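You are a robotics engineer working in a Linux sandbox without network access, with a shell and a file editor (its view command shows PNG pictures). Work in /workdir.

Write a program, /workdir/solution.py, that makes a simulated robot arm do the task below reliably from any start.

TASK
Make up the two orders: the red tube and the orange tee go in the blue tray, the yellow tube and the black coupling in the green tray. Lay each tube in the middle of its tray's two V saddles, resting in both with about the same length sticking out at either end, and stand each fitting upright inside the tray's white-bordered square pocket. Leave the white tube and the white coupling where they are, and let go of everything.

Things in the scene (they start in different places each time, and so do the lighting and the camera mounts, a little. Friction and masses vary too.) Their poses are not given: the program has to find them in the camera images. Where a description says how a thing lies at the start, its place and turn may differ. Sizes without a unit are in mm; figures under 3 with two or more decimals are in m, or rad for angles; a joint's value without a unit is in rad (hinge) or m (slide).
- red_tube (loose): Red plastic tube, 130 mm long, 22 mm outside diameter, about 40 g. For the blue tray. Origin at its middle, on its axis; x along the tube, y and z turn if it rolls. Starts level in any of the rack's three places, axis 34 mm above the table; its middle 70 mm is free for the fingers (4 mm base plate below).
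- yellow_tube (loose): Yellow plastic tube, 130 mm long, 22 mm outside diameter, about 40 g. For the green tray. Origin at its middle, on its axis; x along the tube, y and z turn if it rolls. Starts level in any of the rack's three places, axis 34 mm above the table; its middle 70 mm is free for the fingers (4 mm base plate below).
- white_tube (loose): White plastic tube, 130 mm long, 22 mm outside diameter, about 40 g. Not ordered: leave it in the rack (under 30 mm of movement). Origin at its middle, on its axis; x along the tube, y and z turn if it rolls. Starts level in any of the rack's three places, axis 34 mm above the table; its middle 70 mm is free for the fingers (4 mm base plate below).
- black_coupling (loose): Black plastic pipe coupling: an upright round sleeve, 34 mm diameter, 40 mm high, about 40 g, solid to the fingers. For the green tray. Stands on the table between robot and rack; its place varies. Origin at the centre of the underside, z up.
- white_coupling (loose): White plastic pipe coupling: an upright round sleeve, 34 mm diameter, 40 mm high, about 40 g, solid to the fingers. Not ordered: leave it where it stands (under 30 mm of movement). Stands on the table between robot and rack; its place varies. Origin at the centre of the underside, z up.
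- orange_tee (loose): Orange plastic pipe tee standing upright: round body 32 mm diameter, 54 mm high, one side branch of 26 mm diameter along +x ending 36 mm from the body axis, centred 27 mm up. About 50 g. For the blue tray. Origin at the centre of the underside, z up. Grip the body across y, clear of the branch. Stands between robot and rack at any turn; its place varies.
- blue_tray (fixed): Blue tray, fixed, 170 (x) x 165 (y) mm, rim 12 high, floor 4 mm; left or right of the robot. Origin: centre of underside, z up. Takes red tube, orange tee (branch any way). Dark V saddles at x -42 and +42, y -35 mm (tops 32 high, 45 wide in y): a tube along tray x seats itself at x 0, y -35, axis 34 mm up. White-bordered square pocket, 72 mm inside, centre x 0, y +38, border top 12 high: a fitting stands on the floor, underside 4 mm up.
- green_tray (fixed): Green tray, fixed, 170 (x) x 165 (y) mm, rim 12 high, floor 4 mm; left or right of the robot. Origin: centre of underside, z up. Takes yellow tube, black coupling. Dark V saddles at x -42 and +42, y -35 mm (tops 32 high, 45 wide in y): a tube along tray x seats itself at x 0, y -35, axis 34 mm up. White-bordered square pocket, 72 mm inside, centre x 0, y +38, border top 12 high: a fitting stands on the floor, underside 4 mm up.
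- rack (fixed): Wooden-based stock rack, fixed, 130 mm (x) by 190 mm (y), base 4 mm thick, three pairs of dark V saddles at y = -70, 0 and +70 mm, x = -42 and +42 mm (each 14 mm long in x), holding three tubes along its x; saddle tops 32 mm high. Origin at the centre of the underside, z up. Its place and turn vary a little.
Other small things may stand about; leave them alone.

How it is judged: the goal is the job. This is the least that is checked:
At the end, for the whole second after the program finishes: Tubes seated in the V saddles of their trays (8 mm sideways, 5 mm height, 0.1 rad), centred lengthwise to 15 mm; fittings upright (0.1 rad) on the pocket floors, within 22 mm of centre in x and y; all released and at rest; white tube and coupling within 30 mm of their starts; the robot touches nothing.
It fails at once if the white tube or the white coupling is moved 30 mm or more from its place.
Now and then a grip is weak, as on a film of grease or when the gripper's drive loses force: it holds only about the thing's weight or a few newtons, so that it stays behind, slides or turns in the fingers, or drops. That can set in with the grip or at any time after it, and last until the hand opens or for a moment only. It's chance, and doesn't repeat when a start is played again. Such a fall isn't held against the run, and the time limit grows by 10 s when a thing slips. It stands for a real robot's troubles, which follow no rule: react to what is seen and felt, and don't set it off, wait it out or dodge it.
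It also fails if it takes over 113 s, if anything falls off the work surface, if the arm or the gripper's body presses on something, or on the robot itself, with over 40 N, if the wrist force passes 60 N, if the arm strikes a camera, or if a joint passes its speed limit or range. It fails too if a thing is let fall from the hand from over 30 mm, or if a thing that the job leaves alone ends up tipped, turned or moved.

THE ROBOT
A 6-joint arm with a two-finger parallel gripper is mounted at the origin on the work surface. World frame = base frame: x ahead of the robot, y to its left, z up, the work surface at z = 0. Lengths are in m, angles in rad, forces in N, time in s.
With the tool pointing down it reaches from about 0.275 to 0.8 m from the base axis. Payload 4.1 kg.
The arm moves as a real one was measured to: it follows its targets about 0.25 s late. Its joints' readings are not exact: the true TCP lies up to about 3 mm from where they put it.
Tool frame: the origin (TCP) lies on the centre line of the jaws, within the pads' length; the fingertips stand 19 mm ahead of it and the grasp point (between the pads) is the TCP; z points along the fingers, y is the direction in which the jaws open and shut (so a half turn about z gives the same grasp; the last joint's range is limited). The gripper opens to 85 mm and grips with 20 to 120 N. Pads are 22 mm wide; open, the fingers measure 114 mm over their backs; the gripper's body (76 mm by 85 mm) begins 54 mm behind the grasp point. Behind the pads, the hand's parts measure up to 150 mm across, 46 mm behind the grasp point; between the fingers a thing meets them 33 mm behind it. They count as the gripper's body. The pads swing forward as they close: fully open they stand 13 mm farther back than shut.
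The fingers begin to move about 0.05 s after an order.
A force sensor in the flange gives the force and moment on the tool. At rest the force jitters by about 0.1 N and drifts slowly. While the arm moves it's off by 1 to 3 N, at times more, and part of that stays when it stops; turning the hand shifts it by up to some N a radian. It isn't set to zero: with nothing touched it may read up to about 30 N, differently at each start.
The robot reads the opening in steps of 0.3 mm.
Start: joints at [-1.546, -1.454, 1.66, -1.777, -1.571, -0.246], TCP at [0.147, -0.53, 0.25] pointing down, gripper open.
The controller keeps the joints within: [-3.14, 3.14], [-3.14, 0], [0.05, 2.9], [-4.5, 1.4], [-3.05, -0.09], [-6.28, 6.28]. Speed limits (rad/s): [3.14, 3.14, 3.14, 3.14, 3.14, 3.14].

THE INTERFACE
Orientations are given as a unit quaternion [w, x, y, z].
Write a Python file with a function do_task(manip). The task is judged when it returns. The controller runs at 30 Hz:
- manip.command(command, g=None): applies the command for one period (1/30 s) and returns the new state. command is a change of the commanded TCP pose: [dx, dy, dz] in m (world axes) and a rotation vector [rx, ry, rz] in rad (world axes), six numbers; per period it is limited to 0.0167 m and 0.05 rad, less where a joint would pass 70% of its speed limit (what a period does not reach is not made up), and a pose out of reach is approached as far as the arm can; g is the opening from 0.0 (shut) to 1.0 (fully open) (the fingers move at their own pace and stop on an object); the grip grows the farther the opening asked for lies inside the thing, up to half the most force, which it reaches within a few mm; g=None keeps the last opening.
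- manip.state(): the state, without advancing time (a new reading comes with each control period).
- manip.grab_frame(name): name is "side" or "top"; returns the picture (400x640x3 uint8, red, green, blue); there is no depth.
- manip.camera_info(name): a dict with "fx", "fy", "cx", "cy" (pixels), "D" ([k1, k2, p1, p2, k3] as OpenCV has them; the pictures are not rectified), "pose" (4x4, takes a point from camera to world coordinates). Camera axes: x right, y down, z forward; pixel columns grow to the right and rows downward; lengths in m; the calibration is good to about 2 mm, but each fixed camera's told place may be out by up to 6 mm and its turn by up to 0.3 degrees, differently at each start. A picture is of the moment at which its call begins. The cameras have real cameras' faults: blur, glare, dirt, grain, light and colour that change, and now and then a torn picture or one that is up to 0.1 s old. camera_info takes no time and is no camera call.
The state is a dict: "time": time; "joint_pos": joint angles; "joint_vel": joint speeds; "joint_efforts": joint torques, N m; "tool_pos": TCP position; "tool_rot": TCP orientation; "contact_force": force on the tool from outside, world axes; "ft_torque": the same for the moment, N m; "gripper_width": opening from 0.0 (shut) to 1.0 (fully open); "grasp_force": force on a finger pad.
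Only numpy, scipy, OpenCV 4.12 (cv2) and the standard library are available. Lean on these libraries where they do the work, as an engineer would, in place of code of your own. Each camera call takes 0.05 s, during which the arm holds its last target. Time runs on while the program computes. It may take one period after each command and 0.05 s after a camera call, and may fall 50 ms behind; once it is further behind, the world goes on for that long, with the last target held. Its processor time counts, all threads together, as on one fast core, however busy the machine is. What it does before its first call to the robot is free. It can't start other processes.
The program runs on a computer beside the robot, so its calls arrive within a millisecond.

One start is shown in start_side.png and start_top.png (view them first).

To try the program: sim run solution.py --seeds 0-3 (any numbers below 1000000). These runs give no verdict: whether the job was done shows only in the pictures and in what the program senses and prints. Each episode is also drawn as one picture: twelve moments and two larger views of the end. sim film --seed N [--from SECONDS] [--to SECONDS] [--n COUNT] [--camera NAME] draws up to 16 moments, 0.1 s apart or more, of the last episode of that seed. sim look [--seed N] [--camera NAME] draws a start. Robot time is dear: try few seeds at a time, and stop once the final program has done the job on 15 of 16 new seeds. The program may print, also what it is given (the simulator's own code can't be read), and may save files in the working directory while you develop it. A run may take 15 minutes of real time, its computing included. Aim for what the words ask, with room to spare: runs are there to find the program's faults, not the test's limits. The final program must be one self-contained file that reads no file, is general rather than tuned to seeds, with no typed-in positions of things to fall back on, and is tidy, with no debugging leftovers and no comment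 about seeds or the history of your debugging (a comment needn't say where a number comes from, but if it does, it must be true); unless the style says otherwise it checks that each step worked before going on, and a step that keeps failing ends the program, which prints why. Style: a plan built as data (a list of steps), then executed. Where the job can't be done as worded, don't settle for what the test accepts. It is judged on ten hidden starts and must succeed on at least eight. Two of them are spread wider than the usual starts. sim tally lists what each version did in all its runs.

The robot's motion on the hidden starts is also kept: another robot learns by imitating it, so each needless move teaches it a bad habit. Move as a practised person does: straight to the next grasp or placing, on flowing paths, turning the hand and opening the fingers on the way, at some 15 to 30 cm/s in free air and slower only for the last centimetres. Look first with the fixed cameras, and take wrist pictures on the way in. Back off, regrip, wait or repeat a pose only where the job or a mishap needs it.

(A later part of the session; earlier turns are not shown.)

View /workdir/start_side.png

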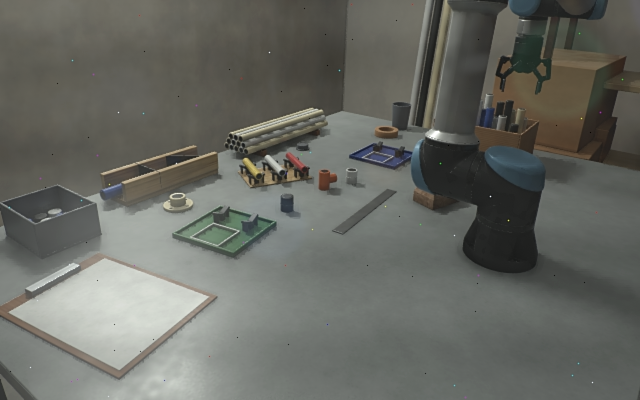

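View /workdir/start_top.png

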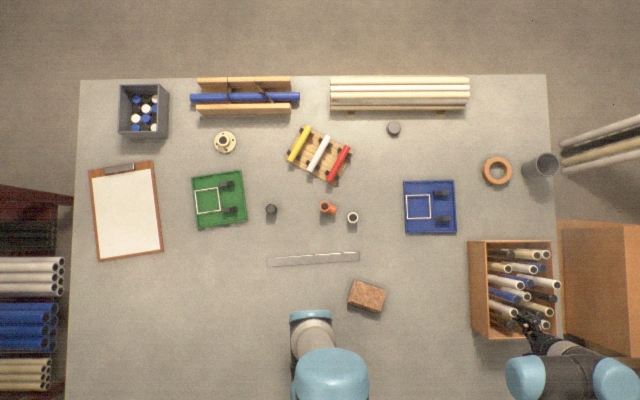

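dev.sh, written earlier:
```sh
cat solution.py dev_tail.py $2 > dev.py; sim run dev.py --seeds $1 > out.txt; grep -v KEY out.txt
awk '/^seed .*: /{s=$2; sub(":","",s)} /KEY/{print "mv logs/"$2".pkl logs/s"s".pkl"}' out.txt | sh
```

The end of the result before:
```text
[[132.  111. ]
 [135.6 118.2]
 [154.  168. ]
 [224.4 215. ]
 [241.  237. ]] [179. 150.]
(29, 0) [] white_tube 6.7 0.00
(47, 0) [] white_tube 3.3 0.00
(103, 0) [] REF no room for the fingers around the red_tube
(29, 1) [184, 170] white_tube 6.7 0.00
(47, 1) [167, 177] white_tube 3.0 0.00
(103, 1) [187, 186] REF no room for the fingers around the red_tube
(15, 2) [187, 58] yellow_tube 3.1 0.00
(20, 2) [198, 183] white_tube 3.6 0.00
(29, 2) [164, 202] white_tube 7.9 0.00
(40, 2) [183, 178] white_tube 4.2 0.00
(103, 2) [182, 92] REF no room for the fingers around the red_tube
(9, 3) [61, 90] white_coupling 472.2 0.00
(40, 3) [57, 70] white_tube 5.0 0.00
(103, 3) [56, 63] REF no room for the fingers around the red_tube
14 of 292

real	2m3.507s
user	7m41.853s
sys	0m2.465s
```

```bash
cd /workdir && python3 aug.py ref >/dev/null && python3 - <<'EOF'
from aug import *
ref=pickle.load(open('ref.pkl','rb'));E=[]
for s,r in ref.items():
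    rk=V.Thing('rack',r['rack'][0],V.turn(r['rack'][1]))
    e=[[ (l:=rk.to_local(r[n][0]))[0],np.abs(l[1]-np.array(V.RACK_PLACES)).min()] for n in('red_tube','yellow_tube','white_tube')];E.append(e)
    if s in(29,40,103):print(s,(np.array(e)*1e3).round(1).tolist())
print((np.abs(E).max(0)*1e3).round(1))
EOF
sed -i 's/\[(165,200),(55,90)\]/[(205,250),(95,130)]/' aug.py; python3 aug.py 1 2 3 4
```

```text
29 [[-0.8, 0.3], [-1.8, 0.8], [9.0, 0.4]]
40 [[0.5, 0.9], [-2.3, 0.9], [-5.5, 1.0]]
103 [[2.4, 0.3], [-4.6, 0.4], [-2.5, 0.3]]
[[5.6 2.1]
 [5.3 2.3]
 [9.  3.4]]
(2, 1) [251, 134] blue_tray 40.0 0.66; green_tray 6.1 0.00; rack 3.4 0.01; red_tube 3.8 0.01; yellow_tube 9.2 0.00; white_tube 8.8 0.00; orange_tee 6.2 0.02; white_coupling 7.1 0.00; black_coupling 3.5 0.00
(5, 1) [251, 106] blue_tray 3.3 1.58
(9, 1) [244, 122] white_coupling 471.4 0.00
(11, 1) [248, 119] red_tube 3.5 0.00; yellow_tube 3.5 0.00; white_tube 4.5 0.00
(12, 1) [219, 232] the red_tube is not seen in any of the rack's places
(20, 1) [225, 123] yellow_tube 3.3 0.00
(24, 1) [223, 119] white_coupling 458.2 0.00
(34, 1) [245, 244] blue_tray 4.0 0.00; green_tray 3.1 0.00; rack 5.2 0.00; red_tube 5.8 0.00; yellow_tube 5.1 0.01; orange_tee 3.4 0.02; white_coupling 3.1 0.00; black_coupling 3.8 0.00
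(36, 1) [248, 226] orange_tee 0.5 0.30
(37, 1) [215, 226] orange_tee 0.6 1.68
(42, 1) [214, 246] the red_tube is not seen in any of the rack's places
(43, 1) [251, 125] yellow_tube 4.6 0.00
(45, 1) [247, 123] white_tube 4.1 0.00; white_coupling 487.2 0.00
(49, 1) [229, 213] red_tube 4.4 0.03
(51, 1) [224, 102] red_tube 3.4 0.01; white_coupling 394.9 0.00
(53, 1) [233, 104] yellow_tube 4.8 0.00; white_tube 4.7 0.00
(65, 1) [226, 130] the red_tube is not seen in any of the rack's places
(70, 1) [244, 193] green_tray 2.3 1.59
(71, 1) [214, 247] blue_tray 2.6 3.13; green_tray 3.7 0.00; rack 3.4 0.00; red_tube 3.4 0.00; yellow_tube 3.5 0.00; white_tube 3.9 0.00; white_coupling 3.9 0.00; black_coupling 4.2 0.00
(1, 2) [214, 251] white_tube 3.9 0.00
(3, 2) [246, 219] white_tube 6.6 0.00
(16, 2) [245, 239] yellow_tube 3.4 0.00
(20, 2) [248, 228] red_tube 3.4 0.02; yellow_tube 6.1 0.00
(22, 2) [234, 95] orange_tee 1.3 0.23
(24, 2) [229, 222] blue_tray 5.4 0.00; green_tray 239.0 0.34; rack 4.1 0.00; red_tube 3.7 0.01; yellow_tube 5.1 0.00; white_tube 4.6 0.00; orange_tee 5.1 0.01; white_coupling 454.7 0.00; black_coupling 4.6 0.00
(29, 2) [203, 252] white_tube 7.5 0.00
(32, 2) [223, 243] blue_tray 4.3 0.00; green_tray 13.1 0.01; rack 3.1 0.00; red_tube 4.0 0.00; yellow_tube 5.0 0.00; white_tube 4.6 0.00; orange_tee 4.6 0.01; white_coupling 4.5 0.00; black_coupling 4.6 0.00
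(34, 2) [254, 117] rack 3.4 0.00; red_tube 3.8 0.00; yellow_tube 3.6 0.01
(36, 2) [232, 131] orange_tee 0.6 0.25
(37, 2) [229, 97] orange_tee 1.0 1.67
(42, 2) [240, 110] rack 66.3 0.02; yellow_tube 5.0 0.01; white_tube 208.6 0.01
(45, 2) [234, 222] white_tube 3.8 0.00; white_coupling 487.4 0.00
(46, 2) [236, 95] white_tube 3.7 0.00
(49, 2) [225, 233] red_tube 5.0 0.04; white_tube 4.3 0.00
(51, 2) [246, 118] rack 3.3 0.00; red_tube 4.0 0.01; yellow_tube 3.2 0.01; white_coupling 395.2 0.00
(53, 2) [208, 215] blue_tray 6.4 0.00
(62, 2) [252, 111] red_tube 3.3 0.02; yellow_tube 3.6 0.00
(65, 2) [230, 251] the red_tube is not seen in any of the rack's places
(71, 2) [213, 234] blue_tray 2.3 3.11; green_tray 3.1 0.00; rack 3.3 0.00; red_tube 3.4 0.00; white_tube 3.3 0.00; white_coupling 3.4 0.00; black_coupling 3.6 0.00
(40, 3) [96, 108] white_tube 4.9 0.00
(0, 4) [248, 118] orange_tee 1.5 2.56
(1, 4) [238, 224] white_tube 4.2 0.00
(2, 4) [231, 98] blue_tray 1.7 3.13; green_tray 3.4 0.00; yellow_tube 4.9 0.00; orange_tee 3.7 0.02; white_coupling 4.0 0.00
(8, 4) [246, 205] yellow_tube 4.9 0.00
(12, 4) [235, 103] the red_tube is not seen in any of the rack's places
(13, 4) [217, 118] blue_tray 3.4 0.00; green_tray 50.2 2.20; rack 3.3 0.00; red_tube 3.0 0.00; white_tube 3.4 0.00; orange_tee 3.6 0.03; white_coupling 3.5 0.00; black_coupling 3.5 0.00
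(17, 4) [233, 107] white_coupling 320.1 0.00
(20, 4) [237, 209] yellow_tube 5.8 0.00
(22, 4) [243, 131] yellow_tube 3.5 0.00; orange_tee 1.7 0.32
(24, 4) [234, 239] green_tray 3.2 0.01; white_coupling 459.5 0.00
(27, 4) [219, 207] yellow_tube 3.4 0.00
(28, 4) [242, 243] rack 3.4 0.00; red_tube 4.1 0.00; yellow_tube 4.1 0.00
(32, 4) [217, 116] blue_tray 3.7 0.00; green_tray 13.5 0.01; rack 3.1 0.00; red_tube 3.6 0.00; yellow_tube 3.8 0.00; white_tube 3.6 0.00; orange_tee 4.0 0.00; white_coupling 4.0 0.00; black_coupling 4.2 0.00
(36, 4) [227, 239] orange_tee 1.3 0.35
(40, 4) [241, 101] white_tube 5.0 0.00
(45, 4) [236, 117] white_coupling 487.2 0.00
(48, 4) [232, 215] white_tube 6.7 0.00
(49, 4) [237, 100] red_tube 4.7 0.03
(51, 4) [235, 244] white_coupling 394.8 0.00
(53, 4) [221, 104] yellow_tube 4.0 0.00; white_tube 4.1 0.00
(65, 4) [225, 229] the red_tube is not seen in any of the rack's places
(70, 4) [236, 230] green_tray 13.4 1.58
(71, 4) [222, 111] blue_tray 2.4 3.11; green_tray 3.3 0.00; rack 3.2 0.00; red_tube 3.1 0.00; white_tube 3.3 0.00; white_coupling 3.5 0.00; black_coupling 4.0 0.00
(103, 4) [250, 228] yellow_tube 3.8 0.00
64 of 292
```

```bash
cd /workdir && python3 - <<'EOF'
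import re
s=open('aug.py').read()
s=s.replace("def f(a):\n    s,k=a;","def load(s,k):\n    ").replace("    return run(d),G\n","    return d,G\ndef f(a):\n    d,G=load(*a);return run(d),G\n")
open('aug.py','w').write(s)
EOF
python3 - <<'EOF'
from aug import *
m={s:np.median(load(s,0)[0]['top'][0][150:300,200:440]) for s in S}
hi=sorted(m,key=lambda s:-m[s])[:10];print([(s,m[s]) for s in hi]);print({s:m[s] for s in(2,9,12,13,24,37,42,45,51,65,70,71)})
T=[]
for a in [(s,0) for s in hi[:4]]+[(12,1),(42,1),(65,1),(71,1),(9,1),(24,1),(45,1),(51,1),(13,4),(37,1),(70,1),(2,4)]:
    im=load(*a)[0]['top'][0][80:330,100:560,::-1].copy();cv2.putText(im,str(a),(5,240),0,.5,(255,0,255),2);T.append(im)
cv2.imwrite('z.png',np.vstack([np.hstack(T[i:i+4]) for i in range(0,16,4)]))
EOF
```

View /workdir/z.png

```text
[(56, np.float64(241.0)), (9, np.float64(231.0)), (64, np.float64(228.0)), (11, np.float64(225.0)), (18, np.float64(224.0)), (54, np.float64(222.0)), (37, np.float64(211.0)), (45, np.float64(211.0)), (5, np.float64(194.0)), (1, np.float64(189.0))]
{2: np.float64(140.0), 9: np.float64(231.0), 12: np.float64(173.0), 13: np.float64(147.0), 24: np.float64(135.0), 37: np.float64(211.0), 42: np.float64(146.0), 45: np.float64(211.0), 51: np.float64(140.0), 65: np.float64(136.0), 70: np.float64(159.0), 71: np.float64(150.0)}
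```

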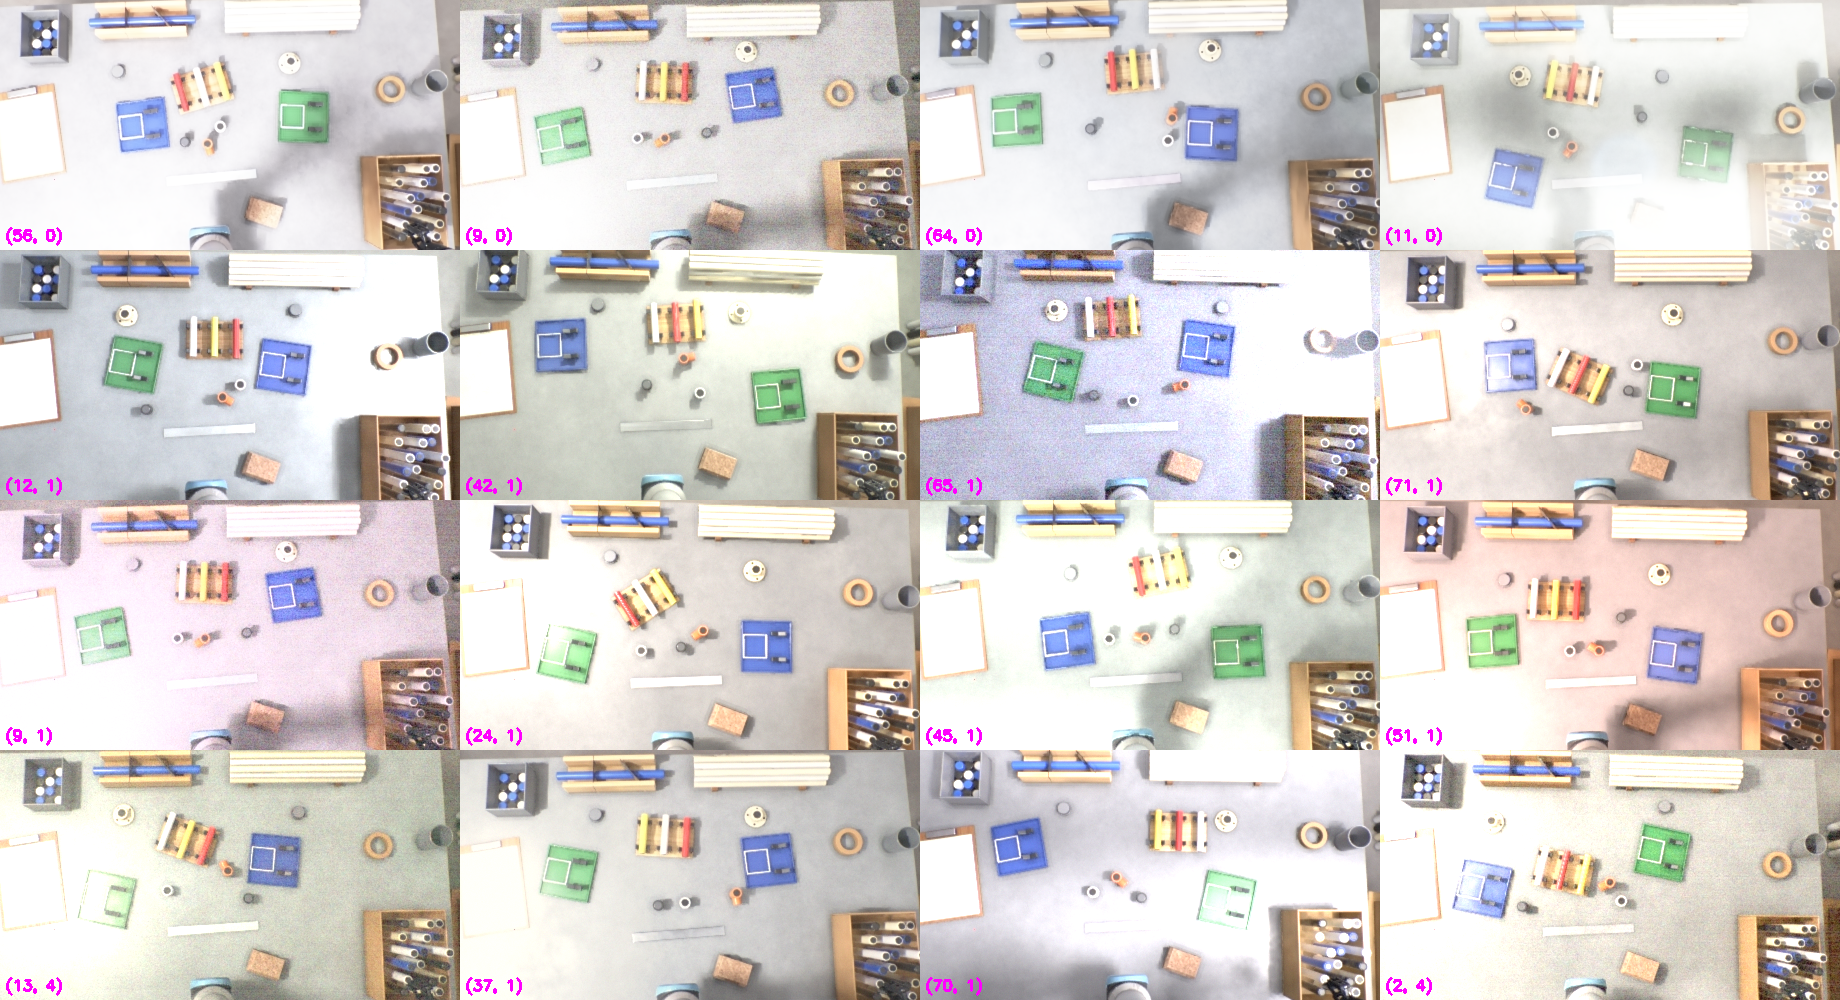

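```bash
cd /workdir && cat > d2.py <<'EOF'
from aug import *
ref=pickle.load(open('ref.pkl','rb'))
for a in[(12,1),(42,1),(42,2),(65,1)]:
    j=V.Job(M(load(*a)[0]));top,side=j.look();r=V.find_red_tube(top);print(a,((r.pos-ref[a[0]]['red_tube'][0])*1e3).round(1),r.pos.round(3),r.yaw)
    t=V.Thing('red_tube',ref[a[0]]['red_tube'][0],V.turn(ref[a[0]]['red_tube'][1]));m=V.silhouette(top,[t])>0;print(np.percentile(V.wrap(top.hue[m],360),[10,50,90]),np.median(top.chroma[m]))
for a in[(9,1),(24,1),(45,1),(51,1),(17,4)]: print(a,f(a)[0]['white_coupling'])
for a in[(37,0),(37,1),(0,0),(0,4)]: print(a,f(a)[0]['orange_tee'])
print('max fitting x - rack x',max(r[n][0][0]-r['rack'][0][0] for r in ref.values() for n in('white_coupling','black_coupling','orange_tee')),'tray yaw',max(abs(r[n][1]) for r in ref.values() for n in('blue_tray','green_tray')))
T=[]
for s in(37,0):
    d=load(s,0)[0];j=V.Job(M(d));j.survey(None)
    for c in('top','side'):
        t=j.scene['orange_tee'];u,v=j.cameras[c].project(t.pos).astype(int);im=cv2.resize(d[c][0][v-22:v+22,u-22:u+22,::-1],None,fx=9,fy=9,interpolation=cv2.INTER_CUBIC)
        for _,p in V.outlines(j.cameras[c],t,V.MODELS['tee'][0])[:2]: cv2.polylines(im,[((p+.5-(u-22,v-22))*9).astype(np.int32)],True,(0,255,0),1)
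        T.append(im)
cv2.imwrite('z.png',np.hstack(T))
EOF
python3 d2.py
```

View /workdir/z.png

```text
(12, 1) [-3.2 -0.4  0. ] [ 0.634 -0.083  0.034] -0.0020757152704630913
[-0.11799316  2.24206543 12.50678101] 0.49940526
(42, 1) [-2.8 -0.1 -0. ] [ 0.672 -0.025  0.034] 0.09902046455754276
[ 2.08044434  4.7689209  12.89943237] 0.47017026
(42, 2) [-3.7  0.7 -0. ] [ 0.671 -0.025  0.034] 0.09616455831992586
[ 2.56795044  5.33105469 14.34914551] 0.40745234
(65, 1) [3.4 1.8 0. ] [0.695 0.076 0.034] 0.11271027094986691
[ 2.18717651  6.19153595 17.95003052] 0.50695014
(9, 1) (array([ 0.77222693, -0.25813116,  0.02      ]), 0.0)
(24, 1) (array([ 0.70505059, -0.24603759,  0.02      ]), 0.0)
(45, 1) (array([ 0.74267277, -0.31733316,  0.02      ]), 0.0)
(51, 1) (array([ 0.69667671, -0.22069983,  0.02      ]), 0.0)
(17, 4) (array([0.70643157, 0.30253185, 0.02      ]), 0.0)
(37, 0) (array([ 0.46581274, -0.18416502,  0.027     ]), -2.980317153170116)
(37, 1) (array([ 0.46578794, -0.18356734,  0.027     ]), -1.2977384793997029)
(0, 0) (array([ 0.52938862, -0.22475013,  0.027     ]), 1.4367803346192698)
(0, 4) (array([ 0.52945748, -0.22325212,  0.027     ]), -1.1204423648692137)
max fitting x - rack x 0.061979729251147586 tray yaw 0.22176178985839815
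```

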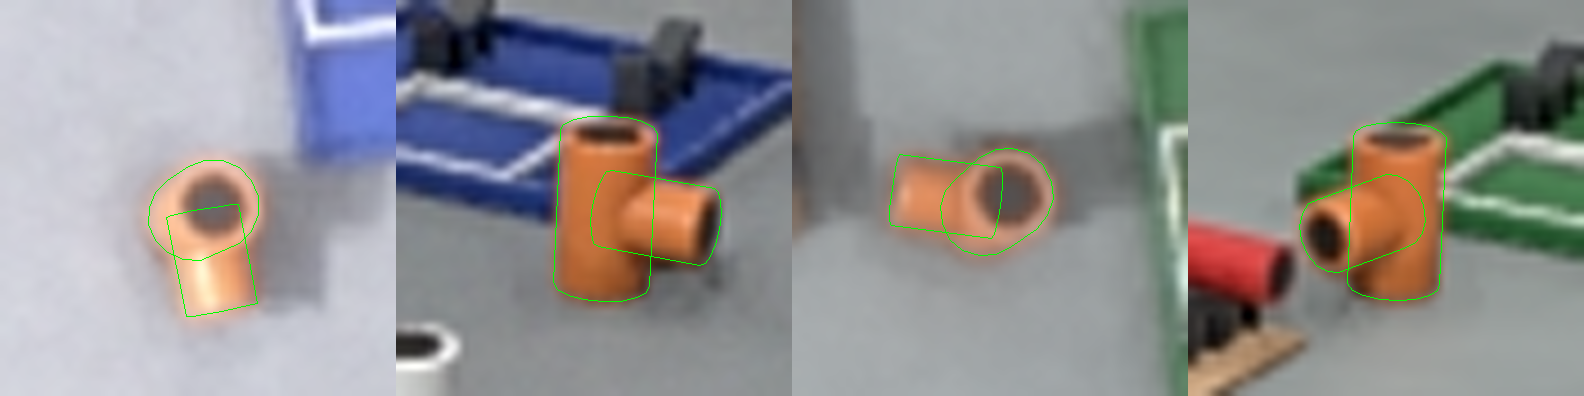

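```bash
cd /workdir && python3 - <<'EOF'
from ed import rep,between
rep('''"yellow": (0, 1, -1), "white": (0, 0, 0.5)}''','''"yellow": (0, 1, -1)}''')
rep('''for view in views for thing in things)

    rack, *tubes''','''for view in views for thing in things[:3])

    rack, *tubes''')
between('def spun(tee):','def along_sight','''def spun(tee, pivot):
    """A tee in twelve turns about a point that lies pivot along its branch."""
    middle = tee.to_world(pivot * X)
    rots = [turn(k * np.pi / 6) * tee.rot for k in range(12)]
    return [replace(tee, pos=middle - rot.apply(pivot * X), rot=rot) for rot in rots]


''')
rep('likeliest(views, spun(tee), scene)','likeliest(views, spun(tee, 0.010), scene)')
rep('likeliest(views, spun(tee), known)','likeliest(views, spun(tee, 0.0), known)')
between('def find_tray(top, name):','def find_red_tube','''def find_tray(views, name):
    top, side = views
    beside = side.camera.birds_eye(np.maximum(side.likeness(name.split("_")[0]), 1 - side.unhidden), 0.010)
    weight = cv2.blur(beside, (41, 41)) + 0.2
    (score, tray), = search(top, name, 0.010, np.arange(0, np.pi / 2, np.pi / 18), weight=weight)
    require(score, 0.05, name)
    turns = [tray.moved(np.array([0, 0, -0.010, 0, 0, k * np.pi / 2])) for k in range(4)]
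    return fit([top], likeliest([top], turns, []), [], PLANAR)


def orient_tray(views, tray):
    """A tray is nearly square, so its four turns are tried in both views."""
    turns = [replace(tray, rot=turn(tray.yaw + k * np.pi / 2)) for k in range(4)]
    best = likeliest(views, turns, [])
    return tray if best is turns[0] else fit(views[:1], best, [], PLANAR)


''')
rep('''    trays = [find_tray(top, name) for name in ("blue_tray", "green_tray")]
    red = find_red_tube(top)
    align_side(side, trays + [red])
    things = trays + find_stock([top, side], red)
''','''    views = [top, side]
    trays, red = [find_tray(views, name) for name in ("blue_tray", "green_tray")], find_red_tube(top)
    align_side(side, trays + [red])
    things = [orient_tray(views, tray) for tray in trays] + find_stock(views, red)
''')
rep('''    views, known = [top, side], scene.values()
''','''    known = scene.values()
''')
rep('''def find_white_coupling(top, allowed):
    """It shows from above as a dark bore in a ring that is brighter than the table around."""
''','''def find_white_coupling(views, scene, allowed):
    """It shows from above as a dark bore in a bright ring. The likeliest such rings are tried against its model."""
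    top = views[0]
''')
between('''    cell, = peaks(score * allowed, 1)''','def find_light','''    rings = peaks(score * allowed, 3)
    require(score[rings[0]], 0.1, "white_coupling")
    rated = []
    for cell in rings:
        if score[cell] > 0.5 * score[rings[0]]:
            thing = fit([top], Thing("white_coupling", np.r_[GRID[cell], HEIGHT["coupling"] / 2], turn(0)), scene, SLIDE)
            rated.append((score[cell] * credibility(views, thing, scene), thing))
    return max(rated, key=lambda item: item[0])[1]


''')
rep('''            thing = fit([top], Thing("white_coupling", np.r_[GRID[cell], HEIGHT["coupling"] / 2], turn(0)), scene, SLIDE)
''','''            ring = Thing("white_coupling", np.r_[GRID[cell], HEIGHT["coupling"] / 2], turn(0))
            thing = fit([top], ring, scene, SLIDE)
''')
rep('''            shares = np.array([Patch(view, [thing], scene).explained(thing) for view in views])
            rated.append((np.sqrt(score) * np.prod(shares + 0.1), thing))
''','''            rated.append((np.sqrt(score) * credibility(views, thing, scene), thing))
''')
rep('''            shares = np.array([Patch(view, [lump], others).explained(lump) for view in views])
            rated.append((np.sqrt(abs(score)) * np.prod(shares + 0.1), lump.pos))
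''','''            rated.append((np.sqrt(abs(score)) * credibility(views, lump, others), lump.pos))
''')
rep('''# -------------------------------------------------------------- finding things
''','''def credibility(views, thing, scene):
    """A score that is high only if the thing accounts for what every view shows in its place."""
    return np.prod([Patch(view, [thing], scene).explained(thing) + 0.1 for view in views])


# -------------------------------------------------------------- finding things
''')
EOF
sed -i 's/if dp>3 or dy>(.2 if/if dp>(9 if n=="white_tube" else 5.5) or dy>(.25 if/' aug.py; python3 aug.py 0 1 2 4
```

```text
multiprocessing.pool.RemoteTraceback: 
"""
Traceback (most recent call last):
  File "/workdir/aug.py", line 26, in f
    d,G=load(*a);return run(d),G
                        ~~~^^^
  File "/workdir/aug.py", line 7, in run
    try: j.survey(None);j.plan()
         ~~~~~~~~^^^^^^
  File "/workdir/solution.py", line 1229, in survey
    self.scene = survey(*views)
                 ~~~~~~^^^^^^^^
  File "/workdir/solution.py", line 611, in survey
    scene["white_coupling"] = fit([top], find_white_coupling(top, bare), known, SLIDE)
                                         ~~~~~~~~~~~~~~~~~~~^^^^^^^^^^^
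TypeError: find_white_coupling() missing 1 required positional argument: 'allowed'
"""

The above exception was the direct cause of the following exception:

Traceback (most recent call last):
  File "/workdir/aug.py", line 34, in <module>
    for a,(b,G) in zip(A,P.map(f,A)):
                         ~~~~~^^^^^
TypeError: find_white_coupling() missing 1 required positional argument: 'allowed'
```

```bash
cd /workdir && python3 - <<'EOF'
from ed import rep
rep('fit([top], find_white_coupling(top, bare), known, SLIDE)','find_white_coupling(views, known, bare)')
rep('''    turns = [tray.moved(np.array([0, 0, -0.010, 0, 0, k * np.pi / 2])) for k in range(4)]
    return fit([top], likeliest([top], turns, []), [], PLANAR)


def orient_tray(views, tray):
    """A tray is nearly square, so its four turns are tried in both views."""
    turns = [replace(tray, rot=turn(tray.yaw + k * np.pi / 2)) for k in range(4)]
    best = likeliest(views, turns, [])
    return tray if best is turns[0] else fit(views[:1], best, [], PLANAR)
''','''    return replace(tray, pos=tray.pos * (1, 1, 0))


def orient_tray(views, tray):
    """A tray is nearly square, so its four turns are tried in both views."""
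    turns = [replace(tray, rot=turn(tray.yaw + k * np.pi / 2)) for k in range(4)]
    return fit(views[:1], likeliest(views, turns, []), [], PLANAR)
''')
EOF
python3 aug.py 0 1 2 4
```

```text
(1, 1) [250, 114] rack 72.2 0.04; white_tube 211.4 0.04
(5, 1) [251, 106] blue_tray 7.5 0.09
(34, 1) [245, 244] red_tube 5.8 0.00
(36, 1) [248, 226] orange_tee 0.5 0.30
(59, 1) [220, 234] white_tube 10.0 0.00
(70, 1) [244, 193] green_tray 2.3 1.59
(2, 2) [225, 225] white_tube 10.0 0.00
(20, 2) [248, 228] yellow_tube 6.1 0.00
(32, 2) [223, 243] green_tray 13.1 0.01
(36, 2) [232, 131] orange_tee 0.6 0.25
(49, 2) [225, 233] red_tube 5.0 0.04
(53, 2) [208, 215] blue_tray 14.9 0.00
(13, 4) [217, 118] green_tray 32.1 0.30
(20, 4) [237, 209] yellow_tube 5.8 0.00
(36, 4) [227, 239] orange_tee 1.3 0.35
(63, 4) [213, 243] blue_tray 1.0 3.13
16 of 292
```

```bash
cd /workdir && python3 - <<'EOF'
from ed import rep
rep('''    return replace(tray, pos=tray.pos * (1, 1, 0))
''','''    return orient_tray([top], replace(tray, pos=tray.pos * (1, 1, 0)))
''')
rep('so its four turns are tried in both views.','so all four turns are tried before it is fitted from above.')
EOF
python3 aug.py 0 1 2 4; sed -i 's/j=V.Job(M(d));t1/j=V.Job(M(d));j.survey(None);t1/' tp.py; python3 tp.py 0 4 | cut -c1-40
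```

```bash
cd /workdir && sim film --seed 100 --from 19.5 --to 25 --n 12 --camera side
```

```text
(2, 1) [251, 134] yellow_tube 6.5 0.00
(34, 1) [245, 244] red_tube 5.8 0.00
(36, 1) [248, 226] orange_tee 0.6 0.28
(20, 2) [248, 228] yellow_tube 6.1 0.00
(36, 2) [232, 131] orange_tee 0.6 0.25
(49, 2) [225, 233] red_tube 5.2 0.04
(53, 2) [208, 215] blue_tray 6.4 0.00
(13, 4) [217, 118] green_tray 35.5 0.18
(20, 4) [237, 209] yellow_tube 5.7 0.00
(36, 4) [227, 239] orange_tee 1.3 0.35
10 of 292
0 1.20 0.11  | red z37 o50 y2 g12 > y-12
1 1.21 0.13  | ora z35 o60 y-93 g12 > y-
2 1.22 0.18  | ora z35 o60 y-61 g10 > y-
3 1.17 0.06  | red z37 o50 y-161 g12 > y
```

```text
picture: /workdir/pics/part_4_100.png
```

```bash
cd /workdir && sh dev.sh 100-100; cat pl.py
```

```text
seed 100: ran (30.69 s, 1.39 s of it while the program computed)
  peaks (forces smoothed over 0.04 s; joint_speed as a share of its limit): {'wrist_N': 16.19, 'joint_speed': 0.24}
  printed:
    4.4 pick orange_tee dF [-1.3  1.6  5.7] grip 59 w 30.6 bias [0. 0. 0.]
    8.5 place orange_tee dF [-6.9 -4.7 18.6] grip 16 w 31.5 dz -0.4 gmin 15
    12.0 pick red_tube dF [ 0.6 12.5  5.5] grip 6 w 24.8 bias [0.6 2.  0. ]
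    15.0 place red_tube dF [-5.2  0.2 13.4] grip 18 w 21.3 dz 0.8 gmin 24
    17.8 pick yellow_tube dF [ 2.4 10.6  6.5] grip 13 w 21.3 bias [0.6 2.  0. ]
    21.8 place yellow_tube dF [-4.8  5.2 12.4] grip 18 w 21.3 dz -0.0 gmin 19
    24.8 pick black_coupling dF [-5.8  3.7 11.7] grip 59 w 32.5 bias [0.6 2.  0. ]
    27.8 place black_coupling dF [-5.8  3.9 14.6] grip 17 w 33.4 dz -0.4 gmin 25
       confirm red_tube [1.0, 1.0] [ 0.3 -0.3  0. ] yaw 0.00
       confirm yellow_tube [0.0, 1.0] [ 4.8 -4.2  0. ] yaw 0.06
       confirm orange_tee [1.0, 1.0] [-2.7 -3.   0. ] yaw -0.01
       confirm black_coupling [0.0, 1.0] [ 1.2 -0.4  0. ] yaw 0.00
    28.8 inspect orders dF [ 1.5 -0.7  1.9] grip 0 w 54.1 bias [0.6 2.  0. ]
    Both orders are made up.
seed 100 drawn, picture: /workdir/pics/film_97_100.png
1 run
import pickle,numpy as np,sys
np.set_printoptions(precision=1,suppress=True,linewidth=200,floatmode='fixed')
log=pickle.load(open(f'logs/s{sys.argv[1]}.pkl','rb'))[0];a,b=map(float,sys.argv[2:4]);k=int(sys.argv[4]) if len(sys.argv)>4 else 1;f0=None
for i,s in enumerate(log):
    if a<=s['time']<=b and i%k==0:
        if f0 is None:f0=s['contact_force']
        print('%.2f'%s['time'],s['tag'][:9],s['tool_pos']*1e3,'v%.0f c%.0f'%(np.linalg.norm(s['tool_pos']-log[i-1]['tool_pos'])*3e4,np.linalg.norm(s['c'][:3])*3e4),s['contact_force']-f0,'g%.1f w%.1f f%.1f'%(s['g']*85,s['gripper_width']*85,s['grasp_force']))
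```

View /workdir/pics/part_4_100.png

```bash
cd /workdir && python3 pl.py 100 20.0 21.8 2
```

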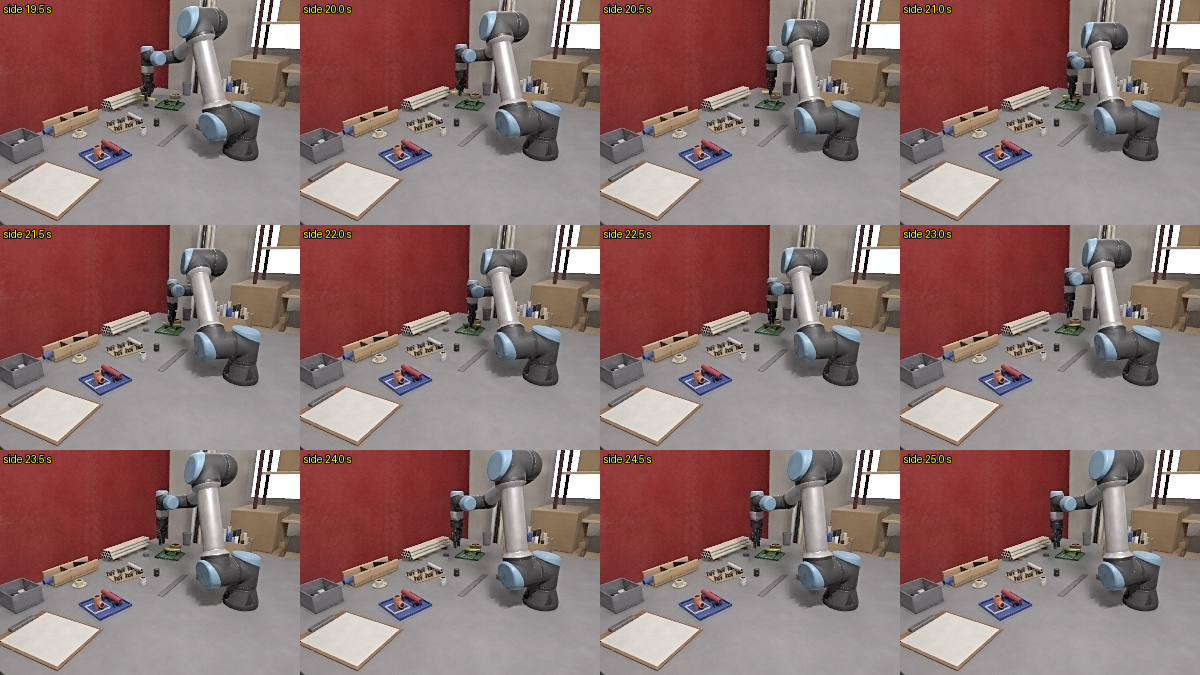

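```text
20.00 place yel [ 610.0 -286.3  110.4] v270 c270 [0.0 0.0 0.0] g10.0 w20.1 f58.6
20.07 place yel [ 608.2 -304.2  110.7] v270 c270 [ 1.0  1.6 -0.8] g10.0 w20.1 f58.6
20.13 place yel [ 606.3 -322.1  111.0] v270 c270 [-0.1  2.1 -1.4] g10.0 w20.1 f58.6
20.20 place yel [ 604.5 -340.0  111.0] v270 c268 [ 0.7  0.3 -2.1] g10.0 w20.1 f58.6
20.27 place yel [ 602.6 -357.9  110.3] v270 c238 [ 1.3  1.2 -1.6] g10.0 w20.1 f58.6
20.33 place yel [ 600.8 -375.6  108.7] v266 c169 [-0.4 -0.0 -1.5] g10.0 w20.1 f58.6
20.40 place yel [ 599.0 -392.1  105.6] v248 c129 [ 0.6 -0.2 -0.8] g20.9 w20.1 f58.6
20.47 place yel [ 597.3 -406.1  101.1] v213 c132 [ 0.2 -0.7 -1.2] g20.9 w21.0 f24.9
20.53 place yel [ 595.9 -416.5   95.2] v171 c131 [-0.6 -0.7 -0.3] g20.9 w21.0 f24.2
20.60 place yel [ 595.0 -423.2   88.3] v140 c58 [ 1.2 -0.5 -2.4] g21.1 w21.0 f18.8
20.67 place yel [ 594.4 -426.8   80.9] v118 c18 [ 1.2 -0.2 -1.9] g21.1 w21.3 f16.8
20.73 place yel [ 594.1 -428.5   74.5] v94 c41 [ 0.8  0.5 -2.0] g21.1 w21.3 f16.8
20.80 place yel [ 593.9 -429.2   69.6] v70 c50 [ 0.9  1.0 -2.6] g21.1 w21.3 f16.8
20.87 place yel [ 593.9 -429.6   65.6] v58 c50 [ 0.8 -0.3 -2.5] g21.1 w21.3 f16.8
20.93 place yel [ 593.8 -429.8   62.0] v53 c50 [ 0.3  1.2 -1.6] g21.1 w21.3 f16.8
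21.00 place yel [ 593.8 -429.9   58.5] v52 c50 [ 0.4  0.7 -2.3] g21.1 w21.3 f16.8
21.07 place yel [ 593.8 -430.0   55.1] v51 c50 [ 0.4  0.3 -1.5] g21.1 w21.3 f16.8
21.13 place yel [ 593.8 -430.0   51.7] v51 c47 [ 1.3 -0.2 -1.9] g21.1 w21.3 f16.8
21.20 place yel [ 593.8 -430.0   48.4] v50 c24 [ 0.3  0.1 -1.6] g21.1 w21.3 f16.8
21.27 place yel [ 593.8 -430.0   45.2] v47 c5 [ 0.2  0.2 -1.8] g21.1 w21.3 f16.8
21.33 place yel [ 593.7 -430.0   42.4] v38 c5 [ 0.4 -0.3 -2.6] g21.1 w21.3 f16.8
21.40 place yel [ 593.7 -430.0   40.6] v25 c12 [ 0.7  1.0 -2.7] g21.1 w21.3 f16.8
21.47 place yel [ 593.7 -430.0   39.3] v18 c12 [ 0.7  0.7 -1.9] g21.1 w21.3 f16.8
21.53 place yel [ 593.8 -430.0   38.3] v15 c12 [ 0.9  1.1 -1.6] g21.1 w21.3 f16.8
21.60 place yel [ 593.8 -430.0   37.4] v13 c12 [ 0.4  0.6 -1.2] g21.1 w21.3 f16.8
21.67 place yel [ 593.8 -430.1   37.0] v4 c119 [-4.4  4.9  9.8] g42.0 w21.3 f17.8
21.73 place yel [ 593.8 -430.0   36.4] v13 c0 [ 0.7  0.4 -1.2] g42.0 w27.1 f0.0
21.80 pick blac [ 593.7 -430.0   36.4] v4 c11 [ 0.9  0.6 -1.1] g42.0 w36.9 f0.0
```

```bash
cd /workdir && awk 'length>120{print FNR}' solution.py; sim run solution.py --seeds 200-203; cat > ends.py <<'EOF'
import sys,glob,os,cv2,numpy as np
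T=[]
for s in sys.argv[1:]:
    im=cv2.imread(max(glob.glob(f'pics/film_*_{s}.png'),key=os.path.getmtime))
    r=cv2.resize(np.hstack([im[810:1010,100:500],im[840:1040,740:1040]]),None,fx=2.2,fy=2.2,interpolation=cv2.INTER_CUBIC);cv2.putText(r,s,(5,25),0,.9,(255,0,255),2);T.append(r)
cv2.imwrite('z.png',np.vstack(T))
EOF
python3 ends.py 200 201 202 203
```

View /workdir/z.png

```text
seed 200: ran (30.02 s, 1.68 s of it while the program computed)
  peaks (forces smoothed over 0.04 s; joint_speed as a share of its limit): {'wrist_N': 19.35, 'joint_speed': 0.42}
  printed:
    place yellow_tube: it was not felt to touch down
    Both orders are made up.
seed 201: ran (30.75 s, 1.45 s of it while the program computed)
  peaks (forces smoothed over 0.04 s; joint_speed as a share of its limit): {'wrist_N': 17.75, 'joint_speed': 0.51}
  printed:
    Both orders are made up.
seed 202: ran (29.25 s, 1.35 s of it while the program computed)
  peaks (forces smoothed over 0.04 s; joint_speed as a share of its limit): {'wrist_N': 18.87, 'joint_speed': 0.47}
  printed:
    Both orders are made up.
seed 203: ran (29.54 s, 1.31 s of it while the program computed)
  peaks (forces smoothed over 0.04 s; joint_speed as a share of its limit): {'wrist_N': 15.9, 'joint_speed': 0.29}
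  printed:
    Both orders are made up.
seed 200 drawn, picture: /workdir/pics/film_101_200.png
seed 201 drawn, picture: /workdir/pics/film_101_201.png
seed 202 drawn, picture: /workdir/pics/film_101_202.png
seed 203 drawn, picture: /workdir/pics/film_101_203.png
4 run
```

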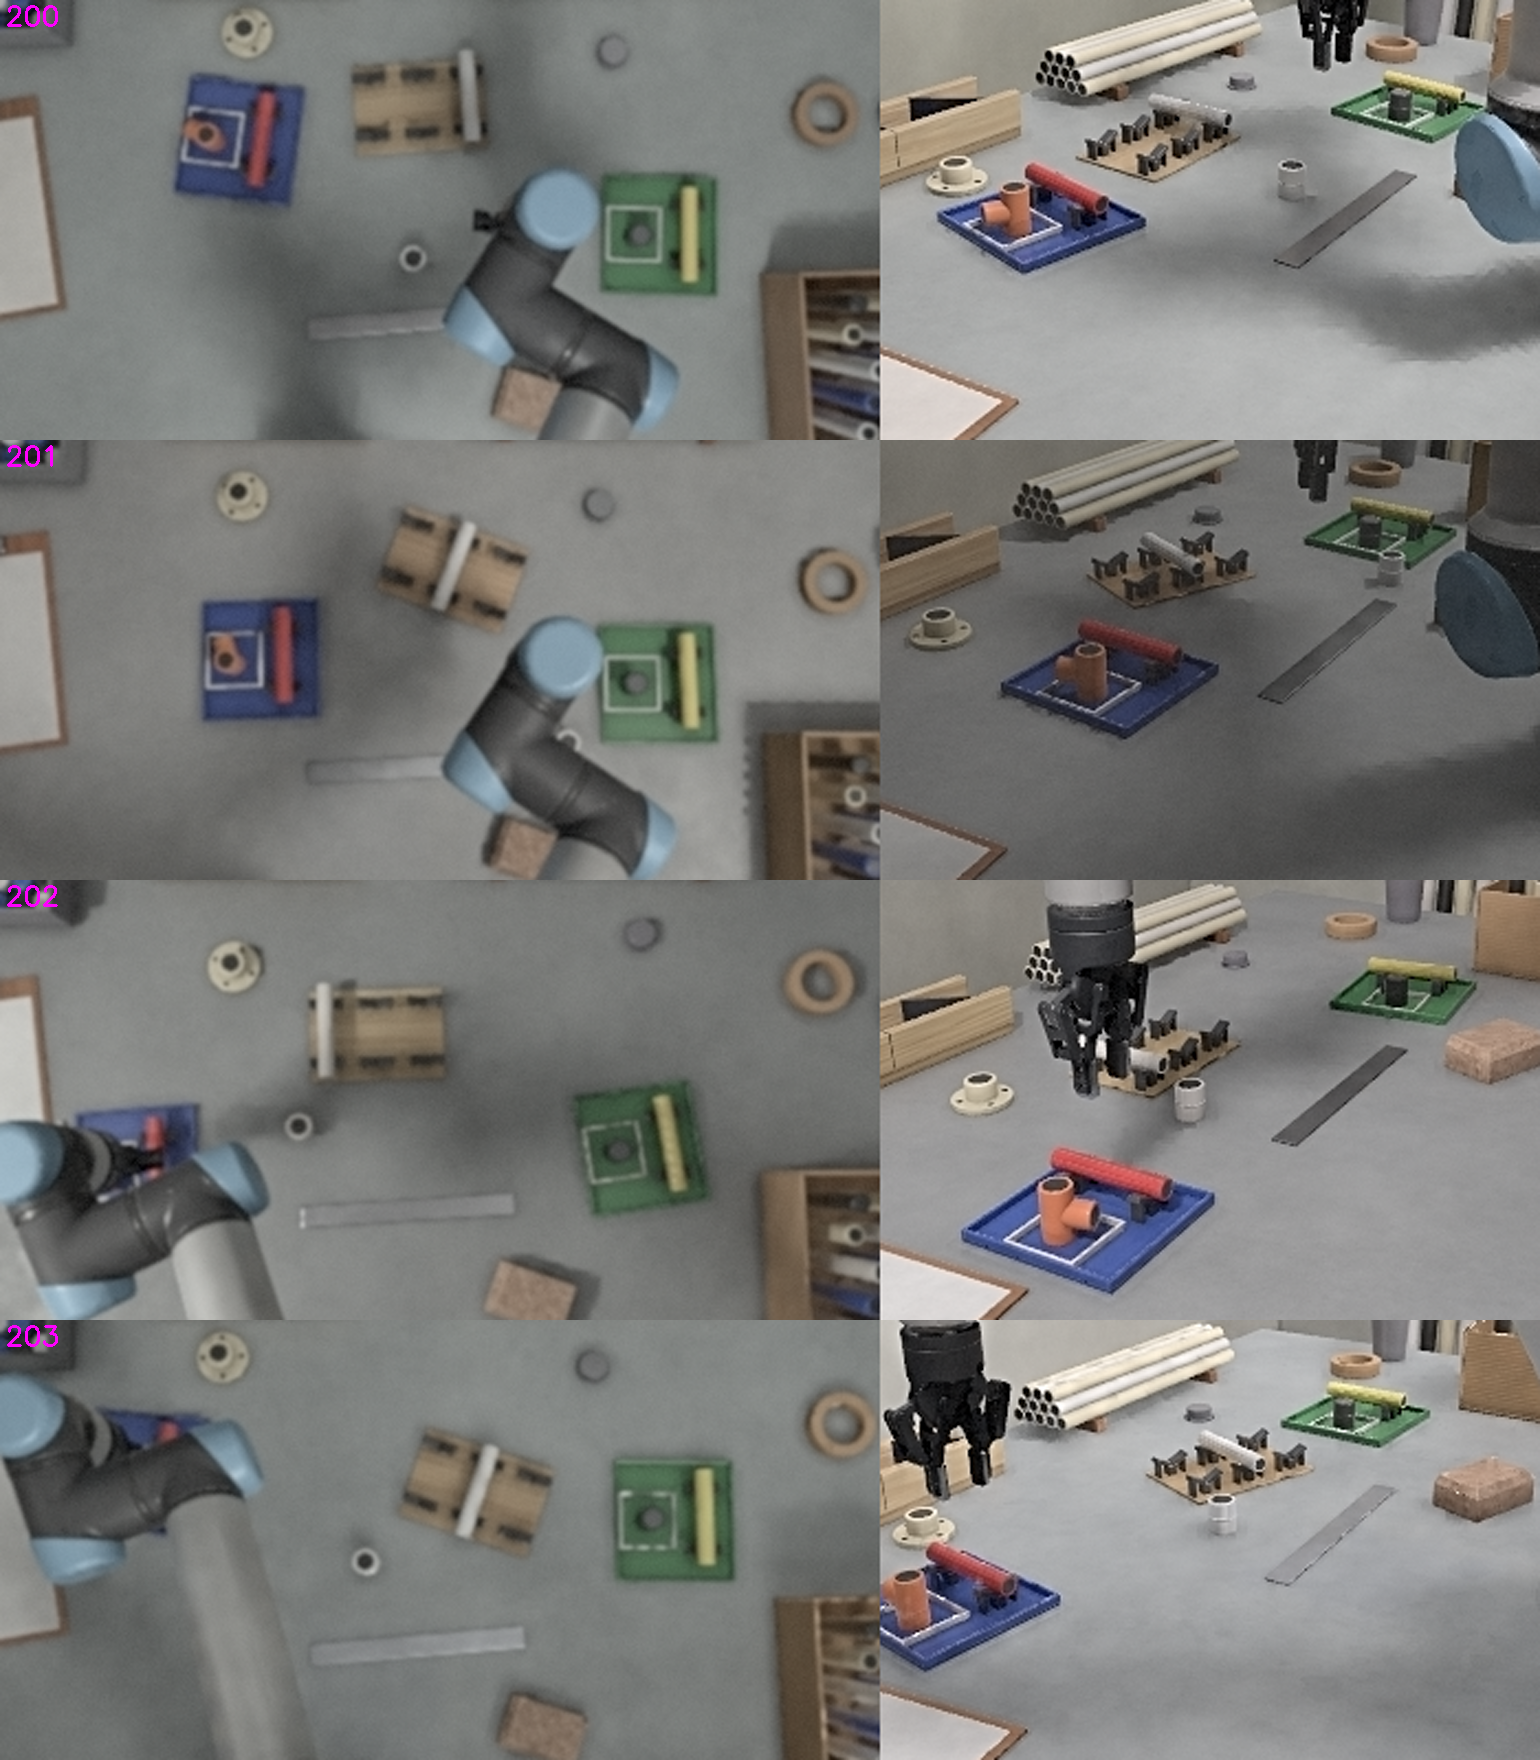

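```bash
cd /workdir && sh dev.sh 200-200; python3 - <<'EOF'
import pickle,numpy as np,glob,itertools
for p in sorted(glob.glob('/workdir/logs/s*.pkl')):
    log=pickle.load(open(p,'rb'))[0];o=[]
    for tag,g in itertools.groupby(log,key=lambda s:s['tag']):
        g=list(g)
        if tag.startswith('place') and 'tube' in tag:
            h=[s for s in g if s['g']*85<30]
            if len(h)>10:o.append('%s z%.1f f%.0f g%.1f'%(tag[6:9],h[-1]['tool_pos'][2]*1e3,h[-5]['grasp_force'],h[-5]['g']*85))
    print(p[14:],o)
EOF
```

```text
seed 200: ran (28.36 s, 1.16 s of it while the program computed)
  peaks (forces smoothed over 0.04 s; joint_speed as a share of its limit): {'wrist_N': 19.4, 'joint_speed': 0.42}
  printed:
    4.4 pick black_coupling dF [-5.8  2.7 11.1] grip 59 w 32.5 bias [0. 0. 0.]
    6.7 place black_coupling dF [-5.4  6.6 19.1] grip 17 w 33.4 dz -0.2 gmin 15
    10.0 pick red_tube dF [-1.3  2.1  4.6] grip 14 w 21.3 bias [0. 0. 0.]
    12.8 place red_tube dF [-5.9 -0.2 12.5] grip 18 w 21.3 dz 0.2 gmin 24
    15.7 pick orange_tee dF [-2.7  0.3  5.4] grip 59 w 30.6 bias [0. 0. 0.]
    18.4 place orange_tee dF [-7.5 -2.  15. ] grip 16 w 31.5 dz -0.3 gmin 15
    21.4 pick yellow_tube dF [-2.  -4.2  6.5] grip 14 w 21.3 bias [0. 0. 0.]
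    25.1 place yellow_tube dF [-4.1  5.2 14.6] grip 18 w 21.3 dz 0.3 gmin 24
       confirm red_tube [1.0, 1.0] [ 0.1 -0.8  0. ] yaw 0.00
       confirm yellow_tube [0.3, 1.0] [-1.   1.1  0. ] yaw 0.01
       confirm orange_tee [1.0, 1.0] [-3.3  1.5  0. ] yaw -0.07
       confirm black_coupling [0.0, 1.0] [-3.5  1.4  0. ] yaw 0.00
    26.6 inspect orders dF [-1.   2.3 -2. ] grip 0 w 42.0 bias [0. 0. 0.]
    Both orders are made up.
seed 200 drawn, picture: /workdir/pics/film_102_200.png
1 run
s1.pkl ['yel z38.9 f52 g20.0', 'red z38.3 f53 g20.0']
s10.pkl ['red z37.5 f24 g20.9', 'yel z38.0 f24 g20.9']
s100.pkl ['red z38.0 f17 g21.1', 'yel z37.1 f17 g21.1']
s2.pkl ['red z36.5 f17 g21.1', 'yel z36.2 f17 g21.1']
s200.pkl ['red z37.4 f17 g21.1', 'yel z37.5 f17 g21.1']
s28.pkl ['red z39.6 f13 g21.3', 'yel z39.3 f13 g21.3']
s29.pkl ['red z38.1 f13 g21.3', 'yel z39.3 f13 g21.3']
s3.pkl ['red z37.8 f13 g21.3', 'yel z37.7 f13 g21.3']
s4.pkl []
s56.pkl ['red z33.3 f17 g21.1', 'red z45.1 f17 g21.0', 'yel z37.4 f17 g21.1']
s6.pkl ['yel z37.2 f24 g20.9', 'red z37.8 f24 g20.9']
s7.pkl ['red z37.6 f24 g20.9', 'yel z37.8 f24 g20.9']
s9.pkl ['red z103.9 f0 g10.0', 'red z47.0 f34 g20.2', 'yel z87.4 f0 g10.0', 'yel z48.9 f34 g20.2']
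```

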